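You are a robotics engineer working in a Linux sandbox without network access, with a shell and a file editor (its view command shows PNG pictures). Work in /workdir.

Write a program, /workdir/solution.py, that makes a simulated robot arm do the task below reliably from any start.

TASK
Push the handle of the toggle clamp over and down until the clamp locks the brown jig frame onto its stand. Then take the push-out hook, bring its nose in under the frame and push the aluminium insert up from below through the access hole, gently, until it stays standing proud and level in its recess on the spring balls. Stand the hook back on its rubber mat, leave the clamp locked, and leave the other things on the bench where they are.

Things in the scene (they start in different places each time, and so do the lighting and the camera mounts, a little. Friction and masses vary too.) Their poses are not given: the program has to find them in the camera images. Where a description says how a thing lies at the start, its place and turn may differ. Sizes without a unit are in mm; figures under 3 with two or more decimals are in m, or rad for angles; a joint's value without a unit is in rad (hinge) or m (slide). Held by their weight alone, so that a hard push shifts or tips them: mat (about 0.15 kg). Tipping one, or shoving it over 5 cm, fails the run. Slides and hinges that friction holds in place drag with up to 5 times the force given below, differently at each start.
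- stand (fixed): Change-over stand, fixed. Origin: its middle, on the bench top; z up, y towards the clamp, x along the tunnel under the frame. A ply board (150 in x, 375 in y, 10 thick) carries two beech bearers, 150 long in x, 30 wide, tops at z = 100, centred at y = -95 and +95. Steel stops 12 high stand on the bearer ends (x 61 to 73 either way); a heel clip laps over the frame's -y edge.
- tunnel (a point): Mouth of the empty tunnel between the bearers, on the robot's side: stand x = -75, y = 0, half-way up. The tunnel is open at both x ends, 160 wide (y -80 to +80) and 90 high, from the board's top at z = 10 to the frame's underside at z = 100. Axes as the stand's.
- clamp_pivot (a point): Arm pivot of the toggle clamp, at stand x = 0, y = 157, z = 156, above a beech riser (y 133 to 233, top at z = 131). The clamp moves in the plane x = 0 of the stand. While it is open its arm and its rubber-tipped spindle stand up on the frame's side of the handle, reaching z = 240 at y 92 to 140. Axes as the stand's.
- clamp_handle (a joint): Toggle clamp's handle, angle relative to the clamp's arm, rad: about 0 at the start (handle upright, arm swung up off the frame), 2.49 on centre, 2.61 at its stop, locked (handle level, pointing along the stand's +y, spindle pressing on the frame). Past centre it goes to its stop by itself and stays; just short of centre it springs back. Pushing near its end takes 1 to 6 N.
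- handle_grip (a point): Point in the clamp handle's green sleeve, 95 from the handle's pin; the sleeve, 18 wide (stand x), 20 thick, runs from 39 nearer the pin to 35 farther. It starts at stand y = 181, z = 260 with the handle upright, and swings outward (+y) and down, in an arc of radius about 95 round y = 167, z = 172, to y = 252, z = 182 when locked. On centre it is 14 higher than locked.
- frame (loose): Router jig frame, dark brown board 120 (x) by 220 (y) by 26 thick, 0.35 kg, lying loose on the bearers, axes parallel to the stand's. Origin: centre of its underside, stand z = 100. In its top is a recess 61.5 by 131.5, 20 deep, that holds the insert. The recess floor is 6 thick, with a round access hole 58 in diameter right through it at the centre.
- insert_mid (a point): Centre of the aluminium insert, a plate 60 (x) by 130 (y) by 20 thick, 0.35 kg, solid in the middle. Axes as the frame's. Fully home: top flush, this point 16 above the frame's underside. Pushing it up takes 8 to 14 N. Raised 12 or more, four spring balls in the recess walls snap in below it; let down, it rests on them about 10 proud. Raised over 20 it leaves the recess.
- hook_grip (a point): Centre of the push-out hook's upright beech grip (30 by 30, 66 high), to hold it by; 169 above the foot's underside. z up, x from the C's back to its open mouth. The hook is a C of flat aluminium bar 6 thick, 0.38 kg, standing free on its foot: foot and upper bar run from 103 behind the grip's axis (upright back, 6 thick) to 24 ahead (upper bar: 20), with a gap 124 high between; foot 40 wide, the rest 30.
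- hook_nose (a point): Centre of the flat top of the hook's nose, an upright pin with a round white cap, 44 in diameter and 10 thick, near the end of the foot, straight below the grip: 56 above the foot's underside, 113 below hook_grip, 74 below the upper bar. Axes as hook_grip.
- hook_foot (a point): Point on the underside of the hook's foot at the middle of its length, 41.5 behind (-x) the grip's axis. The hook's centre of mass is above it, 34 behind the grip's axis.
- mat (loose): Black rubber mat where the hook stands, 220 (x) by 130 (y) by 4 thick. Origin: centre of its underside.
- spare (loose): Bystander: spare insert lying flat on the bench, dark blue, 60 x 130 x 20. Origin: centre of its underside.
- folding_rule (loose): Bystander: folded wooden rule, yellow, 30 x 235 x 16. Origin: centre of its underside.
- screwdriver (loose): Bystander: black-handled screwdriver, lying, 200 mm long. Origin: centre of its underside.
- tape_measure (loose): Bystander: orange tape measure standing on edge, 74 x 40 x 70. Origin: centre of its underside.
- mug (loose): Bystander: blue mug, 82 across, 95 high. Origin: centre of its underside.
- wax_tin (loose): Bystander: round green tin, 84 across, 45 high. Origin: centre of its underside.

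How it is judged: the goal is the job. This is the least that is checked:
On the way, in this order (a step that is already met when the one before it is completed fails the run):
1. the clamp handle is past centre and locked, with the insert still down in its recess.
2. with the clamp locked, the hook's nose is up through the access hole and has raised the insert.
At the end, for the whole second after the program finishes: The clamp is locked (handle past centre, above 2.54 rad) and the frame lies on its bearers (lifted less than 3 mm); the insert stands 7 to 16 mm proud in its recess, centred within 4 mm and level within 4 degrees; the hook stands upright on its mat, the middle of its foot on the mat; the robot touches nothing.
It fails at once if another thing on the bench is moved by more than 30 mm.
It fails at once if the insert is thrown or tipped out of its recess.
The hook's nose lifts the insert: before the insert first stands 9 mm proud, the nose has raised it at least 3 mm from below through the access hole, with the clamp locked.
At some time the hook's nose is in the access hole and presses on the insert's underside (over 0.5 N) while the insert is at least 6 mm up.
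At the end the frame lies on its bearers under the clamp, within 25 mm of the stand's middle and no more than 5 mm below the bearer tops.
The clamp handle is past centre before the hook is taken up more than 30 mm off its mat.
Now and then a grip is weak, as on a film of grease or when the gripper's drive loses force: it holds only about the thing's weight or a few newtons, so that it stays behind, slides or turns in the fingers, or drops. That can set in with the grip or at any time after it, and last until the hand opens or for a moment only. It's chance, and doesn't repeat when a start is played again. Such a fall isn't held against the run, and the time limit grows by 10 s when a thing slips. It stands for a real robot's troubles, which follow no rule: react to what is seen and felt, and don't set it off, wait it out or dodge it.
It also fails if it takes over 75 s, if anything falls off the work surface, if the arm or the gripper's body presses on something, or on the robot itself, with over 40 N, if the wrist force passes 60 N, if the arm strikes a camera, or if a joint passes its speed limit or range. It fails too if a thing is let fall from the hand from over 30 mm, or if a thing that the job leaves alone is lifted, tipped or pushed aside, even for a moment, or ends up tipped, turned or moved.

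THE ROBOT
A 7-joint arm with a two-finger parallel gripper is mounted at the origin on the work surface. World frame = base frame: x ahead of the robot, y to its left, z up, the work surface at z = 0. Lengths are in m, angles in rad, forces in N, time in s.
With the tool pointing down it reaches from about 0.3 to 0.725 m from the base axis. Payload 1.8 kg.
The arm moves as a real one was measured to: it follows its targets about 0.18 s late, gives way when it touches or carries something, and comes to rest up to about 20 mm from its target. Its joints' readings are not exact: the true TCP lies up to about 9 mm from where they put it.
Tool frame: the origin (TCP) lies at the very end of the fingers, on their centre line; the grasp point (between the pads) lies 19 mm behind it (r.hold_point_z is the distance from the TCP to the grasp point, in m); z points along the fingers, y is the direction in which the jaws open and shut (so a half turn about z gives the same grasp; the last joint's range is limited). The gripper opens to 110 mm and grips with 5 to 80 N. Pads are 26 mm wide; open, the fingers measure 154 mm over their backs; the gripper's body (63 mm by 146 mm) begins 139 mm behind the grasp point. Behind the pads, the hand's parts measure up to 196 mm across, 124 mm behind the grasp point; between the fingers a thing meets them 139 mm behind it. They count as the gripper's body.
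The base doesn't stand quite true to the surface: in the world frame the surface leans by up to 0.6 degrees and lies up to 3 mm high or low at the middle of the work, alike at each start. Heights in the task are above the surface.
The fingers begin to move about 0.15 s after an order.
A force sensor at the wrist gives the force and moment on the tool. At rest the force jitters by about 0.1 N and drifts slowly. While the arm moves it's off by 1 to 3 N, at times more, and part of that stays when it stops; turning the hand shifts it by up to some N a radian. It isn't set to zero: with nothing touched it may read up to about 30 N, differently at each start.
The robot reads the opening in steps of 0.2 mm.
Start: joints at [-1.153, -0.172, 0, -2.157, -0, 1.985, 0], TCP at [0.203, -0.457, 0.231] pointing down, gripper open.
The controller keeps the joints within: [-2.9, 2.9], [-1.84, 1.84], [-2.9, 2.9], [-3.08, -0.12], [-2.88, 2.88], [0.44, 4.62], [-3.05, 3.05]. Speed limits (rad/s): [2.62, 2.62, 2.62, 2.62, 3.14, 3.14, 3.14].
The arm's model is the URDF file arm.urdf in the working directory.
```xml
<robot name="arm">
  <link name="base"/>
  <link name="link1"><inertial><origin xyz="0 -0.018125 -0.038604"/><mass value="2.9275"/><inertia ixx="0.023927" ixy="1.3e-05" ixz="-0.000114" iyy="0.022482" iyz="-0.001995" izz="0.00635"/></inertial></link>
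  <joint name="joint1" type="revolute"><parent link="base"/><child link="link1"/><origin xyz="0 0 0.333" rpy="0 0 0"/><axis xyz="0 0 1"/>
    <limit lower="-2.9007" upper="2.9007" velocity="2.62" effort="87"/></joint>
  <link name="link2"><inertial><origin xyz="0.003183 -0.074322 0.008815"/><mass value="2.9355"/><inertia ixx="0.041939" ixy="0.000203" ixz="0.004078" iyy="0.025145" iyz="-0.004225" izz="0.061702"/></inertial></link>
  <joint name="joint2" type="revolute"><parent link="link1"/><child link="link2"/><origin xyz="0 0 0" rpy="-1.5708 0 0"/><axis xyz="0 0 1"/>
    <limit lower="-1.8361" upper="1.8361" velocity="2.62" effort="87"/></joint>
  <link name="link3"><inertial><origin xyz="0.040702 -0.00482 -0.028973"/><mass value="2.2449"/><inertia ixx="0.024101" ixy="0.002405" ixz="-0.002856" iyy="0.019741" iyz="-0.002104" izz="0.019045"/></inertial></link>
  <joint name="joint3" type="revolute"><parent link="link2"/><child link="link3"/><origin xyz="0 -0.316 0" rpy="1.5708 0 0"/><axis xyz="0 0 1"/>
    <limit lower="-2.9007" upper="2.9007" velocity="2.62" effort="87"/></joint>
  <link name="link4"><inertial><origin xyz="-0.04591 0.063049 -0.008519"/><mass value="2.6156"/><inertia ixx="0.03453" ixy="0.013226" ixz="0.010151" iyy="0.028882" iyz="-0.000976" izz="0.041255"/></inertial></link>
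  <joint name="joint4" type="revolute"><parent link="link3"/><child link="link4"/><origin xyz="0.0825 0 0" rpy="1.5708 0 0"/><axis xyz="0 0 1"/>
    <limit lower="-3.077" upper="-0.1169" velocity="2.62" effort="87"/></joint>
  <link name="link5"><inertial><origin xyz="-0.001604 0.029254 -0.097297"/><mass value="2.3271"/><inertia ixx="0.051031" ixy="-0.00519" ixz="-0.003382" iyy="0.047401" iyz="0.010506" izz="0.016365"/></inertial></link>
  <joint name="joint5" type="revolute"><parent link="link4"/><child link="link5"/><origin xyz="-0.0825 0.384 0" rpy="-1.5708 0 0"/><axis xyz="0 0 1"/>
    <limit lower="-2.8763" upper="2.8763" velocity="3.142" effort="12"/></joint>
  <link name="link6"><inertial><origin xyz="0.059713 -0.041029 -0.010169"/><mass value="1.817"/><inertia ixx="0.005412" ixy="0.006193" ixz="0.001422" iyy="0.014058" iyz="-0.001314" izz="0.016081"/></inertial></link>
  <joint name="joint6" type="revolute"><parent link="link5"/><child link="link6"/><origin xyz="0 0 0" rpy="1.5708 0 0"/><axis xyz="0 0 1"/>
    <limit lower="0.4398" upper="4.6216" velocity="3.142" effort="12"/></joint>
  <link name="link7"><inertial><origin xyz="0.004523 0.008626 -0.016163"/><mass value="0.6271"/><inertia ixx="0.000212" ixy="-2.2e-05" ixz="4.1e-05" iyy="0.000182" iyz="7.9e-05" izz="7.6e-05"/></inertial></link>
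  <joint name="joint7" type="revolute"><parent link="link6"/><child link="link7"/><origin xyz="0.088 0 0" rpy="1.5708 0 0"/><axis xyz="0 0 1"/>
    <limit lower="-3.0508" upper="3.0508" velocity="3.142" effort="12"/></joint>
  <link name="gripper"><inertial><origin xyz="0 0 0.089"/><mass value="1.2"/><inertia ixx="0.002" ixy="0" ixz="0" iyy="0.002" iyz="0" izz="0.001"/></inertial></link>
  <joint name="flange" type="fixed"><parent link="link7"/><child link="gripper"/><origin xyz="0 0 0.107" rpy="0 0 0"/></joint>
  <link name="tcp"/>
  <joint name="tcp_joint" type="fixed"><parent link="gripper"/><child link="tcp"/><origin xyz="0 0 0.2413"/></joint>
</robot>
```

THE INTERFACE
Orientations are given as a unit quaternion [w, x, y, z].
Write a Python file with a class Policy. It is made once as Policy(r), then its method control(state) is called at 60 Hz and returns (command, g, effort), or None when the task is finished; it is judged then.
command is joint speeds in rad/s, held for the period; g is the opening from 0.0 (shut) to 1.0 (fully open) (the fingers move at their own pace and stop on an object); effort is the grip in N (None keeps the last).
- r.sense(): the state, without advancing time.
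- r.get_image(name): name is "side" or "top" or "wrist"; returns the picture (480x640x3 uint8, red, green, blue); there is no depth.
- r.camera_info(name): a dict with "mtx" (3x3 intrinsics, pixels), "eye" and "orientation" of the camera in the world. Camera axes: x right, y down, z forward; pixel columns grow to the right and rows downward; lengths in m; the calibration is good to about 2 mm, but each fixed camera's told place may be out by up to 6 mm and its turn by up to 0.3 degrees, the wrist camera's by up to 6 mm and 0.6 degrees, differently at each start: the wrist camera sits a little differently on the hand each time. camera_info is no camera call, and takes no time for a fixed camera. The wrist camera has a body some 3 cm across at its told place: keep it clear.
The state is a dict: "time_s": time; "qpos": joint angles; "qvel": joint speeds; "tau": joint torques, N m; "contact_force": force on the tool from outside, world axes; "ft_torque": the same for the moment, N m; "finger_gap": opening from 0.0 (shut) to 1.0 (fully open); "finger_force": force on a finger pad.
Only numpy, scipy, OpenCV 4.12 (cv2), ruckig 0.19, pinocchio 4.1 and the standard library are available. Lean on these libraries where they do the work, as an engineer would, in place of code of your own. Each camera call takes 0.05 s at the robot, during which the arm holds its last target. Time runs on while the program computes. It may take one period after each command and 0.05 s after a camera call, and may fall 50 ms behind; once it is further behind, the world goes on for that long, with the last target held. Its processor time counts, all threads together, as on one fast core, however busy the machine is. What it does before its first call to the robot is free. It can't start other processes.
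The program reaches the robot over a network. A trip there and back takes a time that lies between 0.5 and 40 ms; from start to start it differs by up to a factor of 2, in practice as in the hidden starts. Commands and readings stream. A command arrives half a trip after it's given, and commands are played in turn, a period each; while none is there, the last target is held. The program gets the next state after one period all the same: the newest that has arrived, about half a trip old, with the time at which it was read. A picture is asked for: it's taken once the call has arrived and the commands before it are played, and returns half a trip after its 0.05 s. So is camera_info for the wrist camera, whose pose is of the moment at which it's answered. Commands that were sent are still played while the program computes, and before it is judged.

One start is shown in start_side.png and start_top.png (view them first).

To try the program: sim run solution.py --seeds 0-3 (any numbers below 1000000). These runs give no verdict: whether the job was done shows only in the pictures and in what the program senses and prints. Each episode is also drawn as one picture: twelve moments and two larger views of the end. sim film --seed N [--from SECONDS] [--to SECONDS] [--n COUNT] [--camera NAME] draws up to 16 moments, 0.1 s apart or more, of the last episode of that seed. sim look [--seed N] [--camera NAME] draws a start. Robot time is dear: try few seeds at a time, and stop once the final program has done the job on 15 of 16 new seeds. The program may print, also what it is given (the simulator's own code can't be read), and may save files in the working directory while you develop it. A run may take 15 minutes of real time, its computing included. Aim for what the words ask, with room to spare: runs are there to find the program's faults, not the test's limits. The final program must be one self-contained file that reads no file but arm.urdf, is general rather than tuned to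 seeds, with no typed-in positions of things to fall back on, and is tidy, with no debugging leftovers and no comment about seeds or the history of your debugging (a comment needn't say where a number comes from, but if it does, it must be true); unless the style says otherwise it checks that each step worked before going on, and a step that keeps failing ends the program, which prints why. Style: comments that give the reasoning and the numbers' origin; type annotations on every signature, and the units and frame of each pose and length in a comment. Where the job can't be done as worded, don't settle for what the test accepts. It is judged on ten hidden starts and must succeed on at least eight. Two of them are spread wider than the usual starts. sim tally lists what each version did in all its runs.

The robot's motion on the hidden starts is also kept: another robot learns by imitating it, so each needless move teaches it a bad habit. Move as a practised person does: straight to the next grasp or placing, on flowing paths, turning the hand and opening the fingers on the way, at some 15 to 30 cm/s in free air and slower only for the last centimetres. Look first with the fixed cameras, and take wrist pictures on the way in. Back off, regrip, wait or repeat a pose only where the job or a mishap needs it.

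View /workdir/start_side.png

View /workdir/start_top.png

```bash
cd /workdir; ls -la; sim --help; sim run --help; sim look --help; sim film --help; nproc; python3 -c "import cv2,scipy,pinocchio;print(cv2.__version__)"; pip list 2>/dev/null
```

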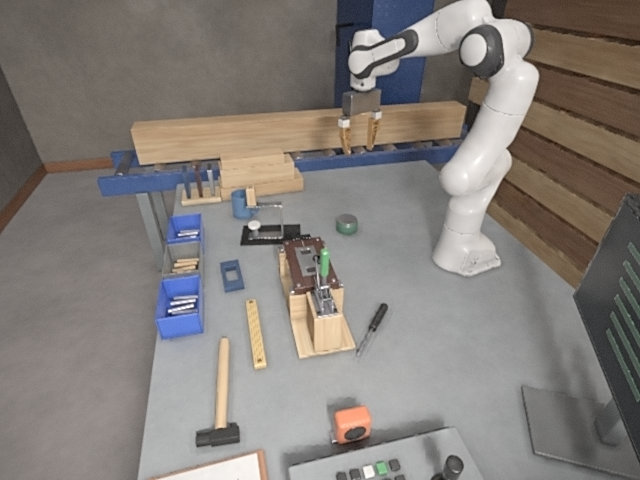

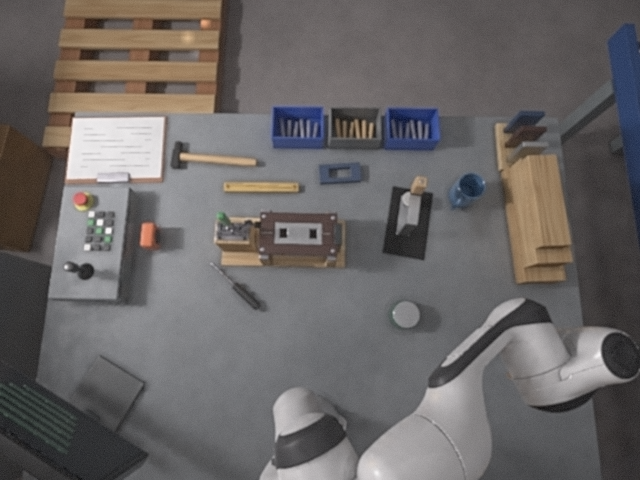

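```text
total 820
drwxr-xr-x  3 agent agent   4096 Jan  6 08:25 .
drwxr-xr-x 23 root  root    4096 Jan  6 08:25 ..
-rw-r--r--  1 agent agent   3548 Jan  1  1970 arm.urdf
drwxr-xr-x  2 agent agent   4096 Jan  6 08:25 pics
-rw-r--r--  1 agent agent 407539 Jan  1  1970 start_side.png
-rw-r--r--  1 agent agent 412293 Jan  1  1970 start_top.png
usage: sim [-h] {run,look,film,tally} ...

positional arguments:
  {run,look,film,tally}

options:
  -h, --help            show this help message and exit
usage: sim run [-h] [--seeds SEEDS] [--film] program

positional arguments:
  program

options:
  -h, --help     show this help message and exit
  --seeds SEEDS
  --film
usage: sim look [-h] [--seed SEED] [--camera CAMERA]

options:
  -h, --help       show this help message and exit
  --seed SEED
  --camera CAMERA
usage: sim film [-h] [--seed SEED] [--from START] [--to STOP] [--n N]
                [--camera CAMERA]

options:
  -h, --help       show this help message and exit
  --seed SEED
  --from START
  --to STOP
  --n N
  --camera CAMERA
4
4.12.0
```

```bash
cd /workdir; mkdir -p d; cat > probe.py <<'E'
import numpy as np, cv2, pickle, time, os
class Policy:
    def __init__(s,r):
        s.r=r
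        print([a for a in dir(r) if not a.startswith('_')], r.hold_point_z)
        D={}
        for n in ['top','side','wrist']:
            D[n]=(r.get_image(n),r.camera_info(n))
        D['state']=r.sense()
        k=len([f for f in os.listdir('d') if f.startswith('p')])
        pickle.dump(D,open('d/p_%d.pkl'%int(time.time()*1000),'wb'))
        print({n:D[n][1] for n in ['top','side','wrist']},D['state'])
    def control(s,st): return None
E
time sim run probe.py --seeds 0-1; ls d pics; cat arm.urdf | tail -8
```

```bash
cd /workdir; time sim look --seed 2; sim look --seed 3 --camera wrist; sim tally; ls pics
```

```text
seed 0: ran (1.49 s)
  peaks (forces smoothed over 0.04 s; joint_speed as a share of its limit): {'wrist_N': 0.05, 'joint_speed': 0.0}
  printed:
    ['PlanningError', 'camera_info', 'get_image', 'hold_point_z', 'sense'] 0.0189
    {'top': {'mtx': array([[438.04927589,   0.        , 314.80569463],
           [  0.        , 438.04927589, 240.81257701],
           [  0.        ,   0.        ,   1.        ]]), 'eye': array([ 0.23761338, -0.00337471,  1.33402663]), 'orientation': array([-0.07185871,  0.71110952, -0.69532421,  0.07539113])}, 'side': {'mtx': array([[383.75842932,   0.        , 315.79612469],
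           [  0.        , 383.75842932, 235.95585756],
           [  0.        ,   0.        ,   1.        ]]), 'eye': array([0.7029036 , 0.91865548, 0.8235711 ]), 'orientation': array([-0.05382797,  0.09769226,  0.88009402, -0.46151196])}, 'wrist': {'mtx': array([[461.22357218,   0.        , 316.34357926],
           [  0.        , 461.22357218, 235.78765336],
           [  0.        ,   0.        ,   1.        ]]), 'eye': array([ 0.24610291, -0.51172974,  0.4505542 ]), 'orientation': array([-0.0217826 , -0.20606677,  0.97285463,  0.10303332])}} {'time_s': 0.1917, 'qpos': array([-1.15297373e+00, -1.70441439e-01,  5.51581655e-06, -2.15775880e+00,
           -2.61669758e-06,  1.98515163e+00, -2.98925937e-06]), 'qvel': array([-0.00130254, -0.0010165 , -0.00057891, -0.00094423,  0.00195083,
           -0.0026087 ,  0.00096636]), 'tau': array([  0.25682786, -27.25322343,   0.13636119,  25.34885683,
             0.75368572,   2.68339401,   0.07192665]), 'contact_force': array([  6.87591174,  13.26324411, -22.08182917]), 'ft_torque': array([ 0.4069384 , -0.01547981,  0.11464876]), 'finger_force': 0.0, 'finger_gap': 1.0004524886877828}
seed 1: ran (1.51 s)
  peaks (forces smoothed over 0.04 s; joint_speed as a share of its limit): {'wrist_N': 0.05, 'joint_speed': 0.0}
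  printed:
    ['PlanningError', 'camera_info', 'get_image', 'hold_point_z', 'sense'] 0.0189
    {'top': {'mtx': array([[438.04927589,   0.        , 314.80569463],
           [  0.        , 438.04927589, 240.81257701],
           [  0.        ,   0.        ,   1.        ]]), 'eye': array([0.2368126 , 0.01723226, 1.31584222]), 'orientation': array([ 0.0709239 , -0.66370594,  0.74013495, -0.08163633])}, 'side': {'mtx': array([[383.75842932,   0.        , 315.79612469],
           [  0.        , 383.75842932, 235.95585756],
           [  0.        ,   0.        ,   1.        ]]), 'eye': array([0.71934428, 0.91607416, 0.81925798]), 'orientation': array([-0.06316176,  0.11277677,  0.87513843, -0.46628824])}, 'wrist': {'mtx': array([[461.22357218,   0.        , 316.34357926],
           [  0.        , 461.22357218, 235.78765336],
           [  0.        ,   0.        ,   1.        ]]), 'eye': array([ 0.24610628, -0.51172859,  0.45055492]), 'orientation': array([-0.02178263, -0.2060668 ,  0.97285462,  0.10303334])}} {'time_s': 0.2, 'qpos': array([-1.15298385e+00, -1.70440958e-01, -1.16055029e-05, -2.15774061e+00,
           -4.56510455e-06,  1.98515464e+00, -9.61308424e-06]), 'qvel': array([ 2.34939311e-03,  1.49745564e-03, -2.74203071e-03,  6.50929118e-04,
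           -5.35897081e-04, -6.90227050e-05, -9.78961434e-04]), 'tau': array([  0.25742507, -27.2440858 ,   0.13543326,  25.3464357 ,
             0.76126149,   2.67876325,   0.06928587]), 'contact_force': array([  1.96099488, -12.60652634,  -5.74175088]), 'ft_torque': array([0.02982701, 0.00508552, 0.0059408 ]), 'finger_force': 0.0, 'finger_gap': 1.0004524886877828}
2 run
d:
p_1799223951342.pkl
p_1799223951366.pkl

pics:
  <link name="link7"><inertial><origin xyz="0.004523 0.008626 -0.016163"/><mass value="0.6271"/><inertia ixx="0.000212" ixy="-2.2e-05" ixz="4.1e-05" iyy="0.000182" iyz="7.9e-05" izz="7.6e-05"/></inertial></link>
  <joint name="joint7" type="revolute"><parent link="link6"/><child link="link7"/><origin xyz="0.088 0 0" rpy="1.5708 0 0"/><axis xyz="0 0 1"/>
    <limit lower="-3.0508" upper="3.0508" velocity="3.142" effort="12"/></joint>
  <link name="gripper"><inertial><origin xyz="0 0 0.089"/><mass value="1.2"/><inertia ixx="0.002" ixy="0" ixz="0" iyy="0.002" iyz="0" izz="0.001"/></inertial></link>
  <joint name="flange" type="fixed"><parent link="link7"/><child link="gripper"/><origin xyz="0 0 0.107" rpy="0 0 0"/></joint>
  <link name="tcp"/>
  <joint name="tcp_joint" type="fixed"><parent link="gripper"/><child link="tcp"/><origin xyz="0 0 0.2413"/></joint>
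</robot>

real	0m3.246s
user	0m0.033s
sys	0m0.000s
```

```text
picture: /workdir/pics/look_1.png
picture: /workdir/pics/look_2.png
version 1, probe.py: 2 runs, on seeds 0-1; peak wrist force 0 N, highest fall 0 mm, largest shift of a thing to be left alone 0 mm
The program as it stands hasn't run.
look_1.png
look_2.png

real	0m1.786s
user	0m0.028s
sys	0m0.000s
```

View /workdir/pics/look_1.png

View /workdir/pics/look_2.png

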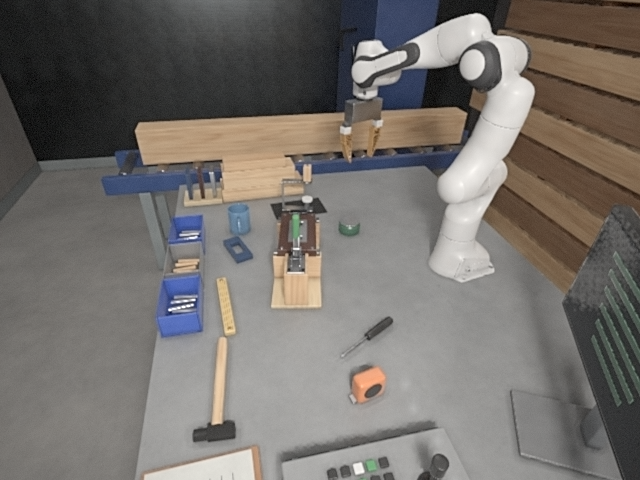

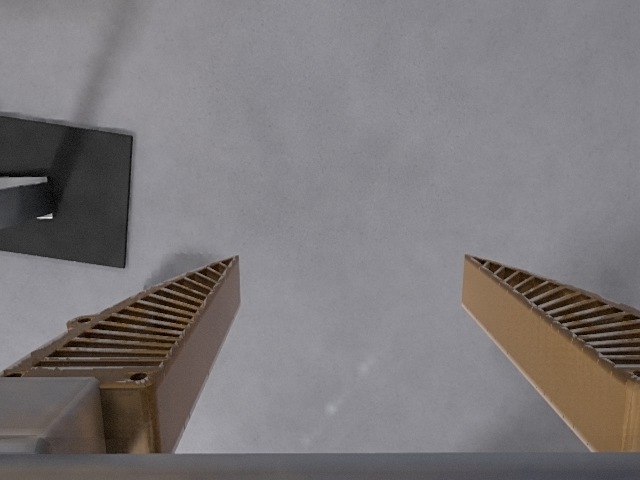

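```bash
cd /workdir; rm d/*; sed -i '/print/d' probe.py; for s in $(seq 0 23); do sim run probe.py --seeds $s >/dev/null; mv d/p_*.pkl d/s$s.pkl; done; python3 - <<'E'
import pickle,cv2,numpy as np
ims=[pickle.load(open(f'd/s{i}.pkl','rb'))['top'][0][90:370,150:560,::-1] for i in range(24)]
for k in range(2):
    cv2.imwrite(f'm{k}.png',np.vstack([np.hstack(ims[k*12+r*4:k*12+r*4+4]) for r in range(3)]))
E
```

View /workdir/m0.png

View /workdir/m1.png

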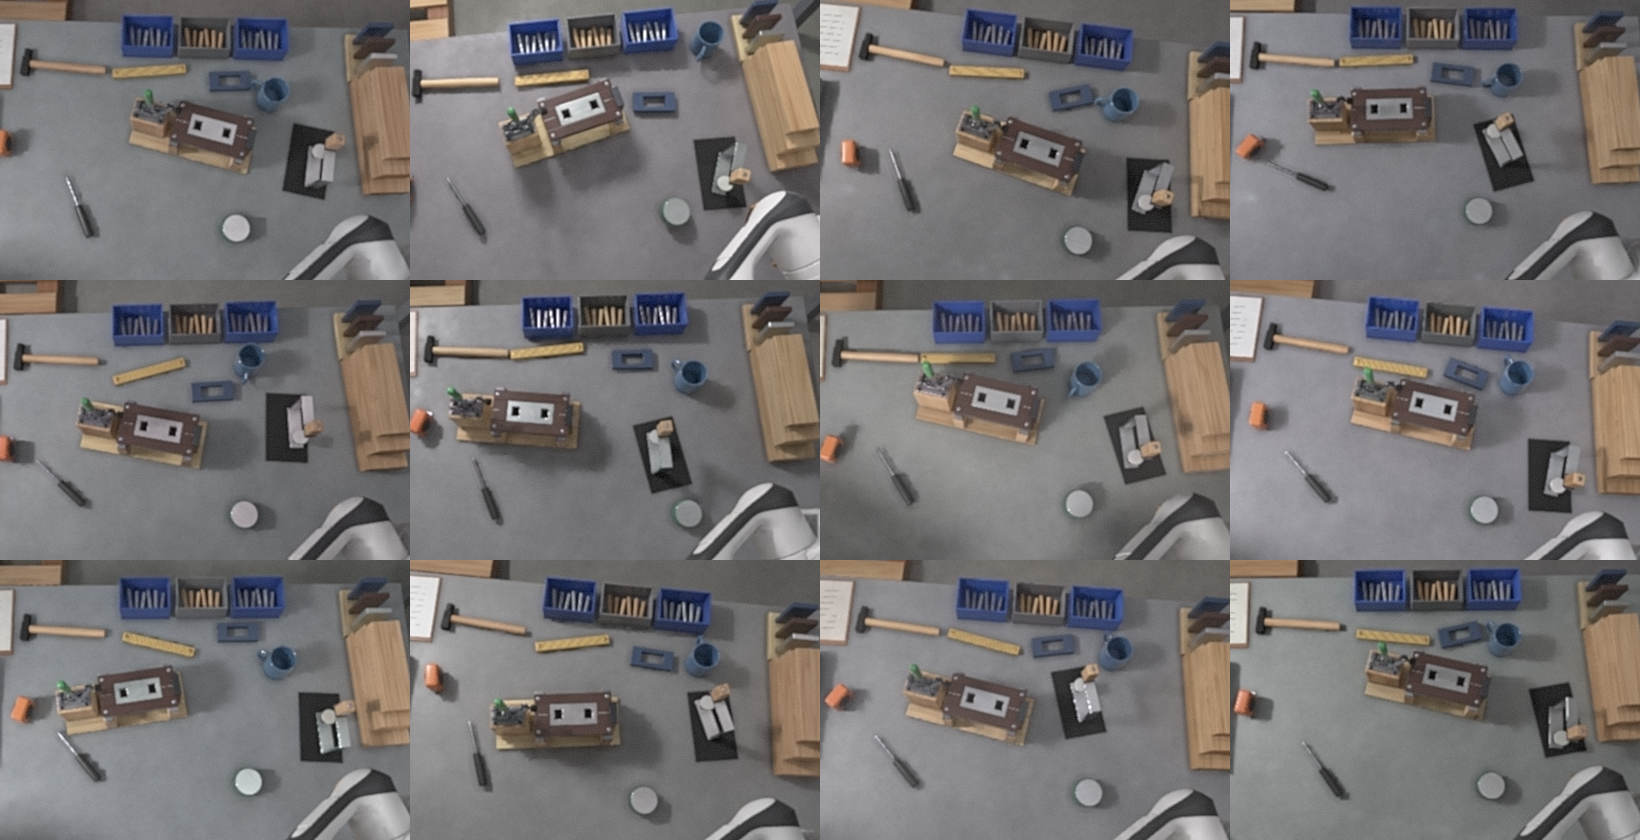

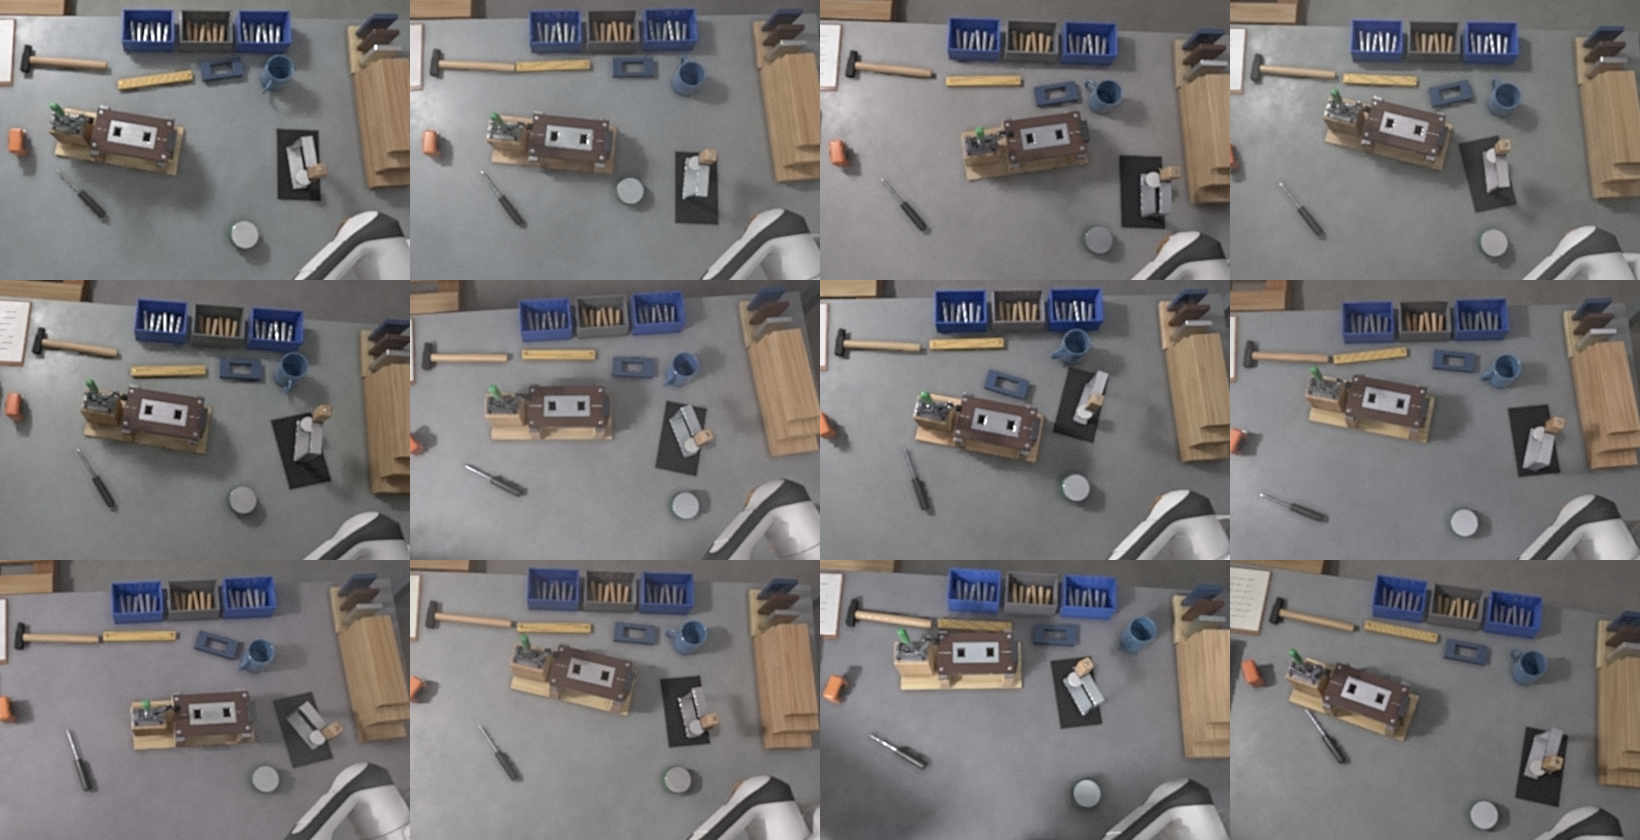

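```bash
cd /workdir; python3 - <<'E'
import pickle,cv2,numpy as np
rows=[]
for i in [0,1]:
    D=pickle.load(open(f'd/s{i}.pkl','rb'))
    a=cv2.resize(D['top'][0][150:330,230:520,::-1],None,fx=3.5,fy=3.5,interpolation=cv2.INTER_CUBIC)
    b=cv2.resize(D['side'][0][160:340,200:380,::-1],None,fx=3.5,fy=3.5,interpolation=cv2.INTER_CUBIC)
    rows.append(np.hstack([a,b]))
cv2.imwrite('m0.png',np.vstack(rows))
ims=[pickle.load(open(f'd/s{i}.pkl','rb'))['wrist'][0][::2,::2,::-1] for i in range(16)]
cv2.imwrite('m1.png',np.vstack([np.hstack(ims[r*4:r*4+4]) for r in range(4)]))
E
```

View /workdir/m0.png

View /workdir/m1.png

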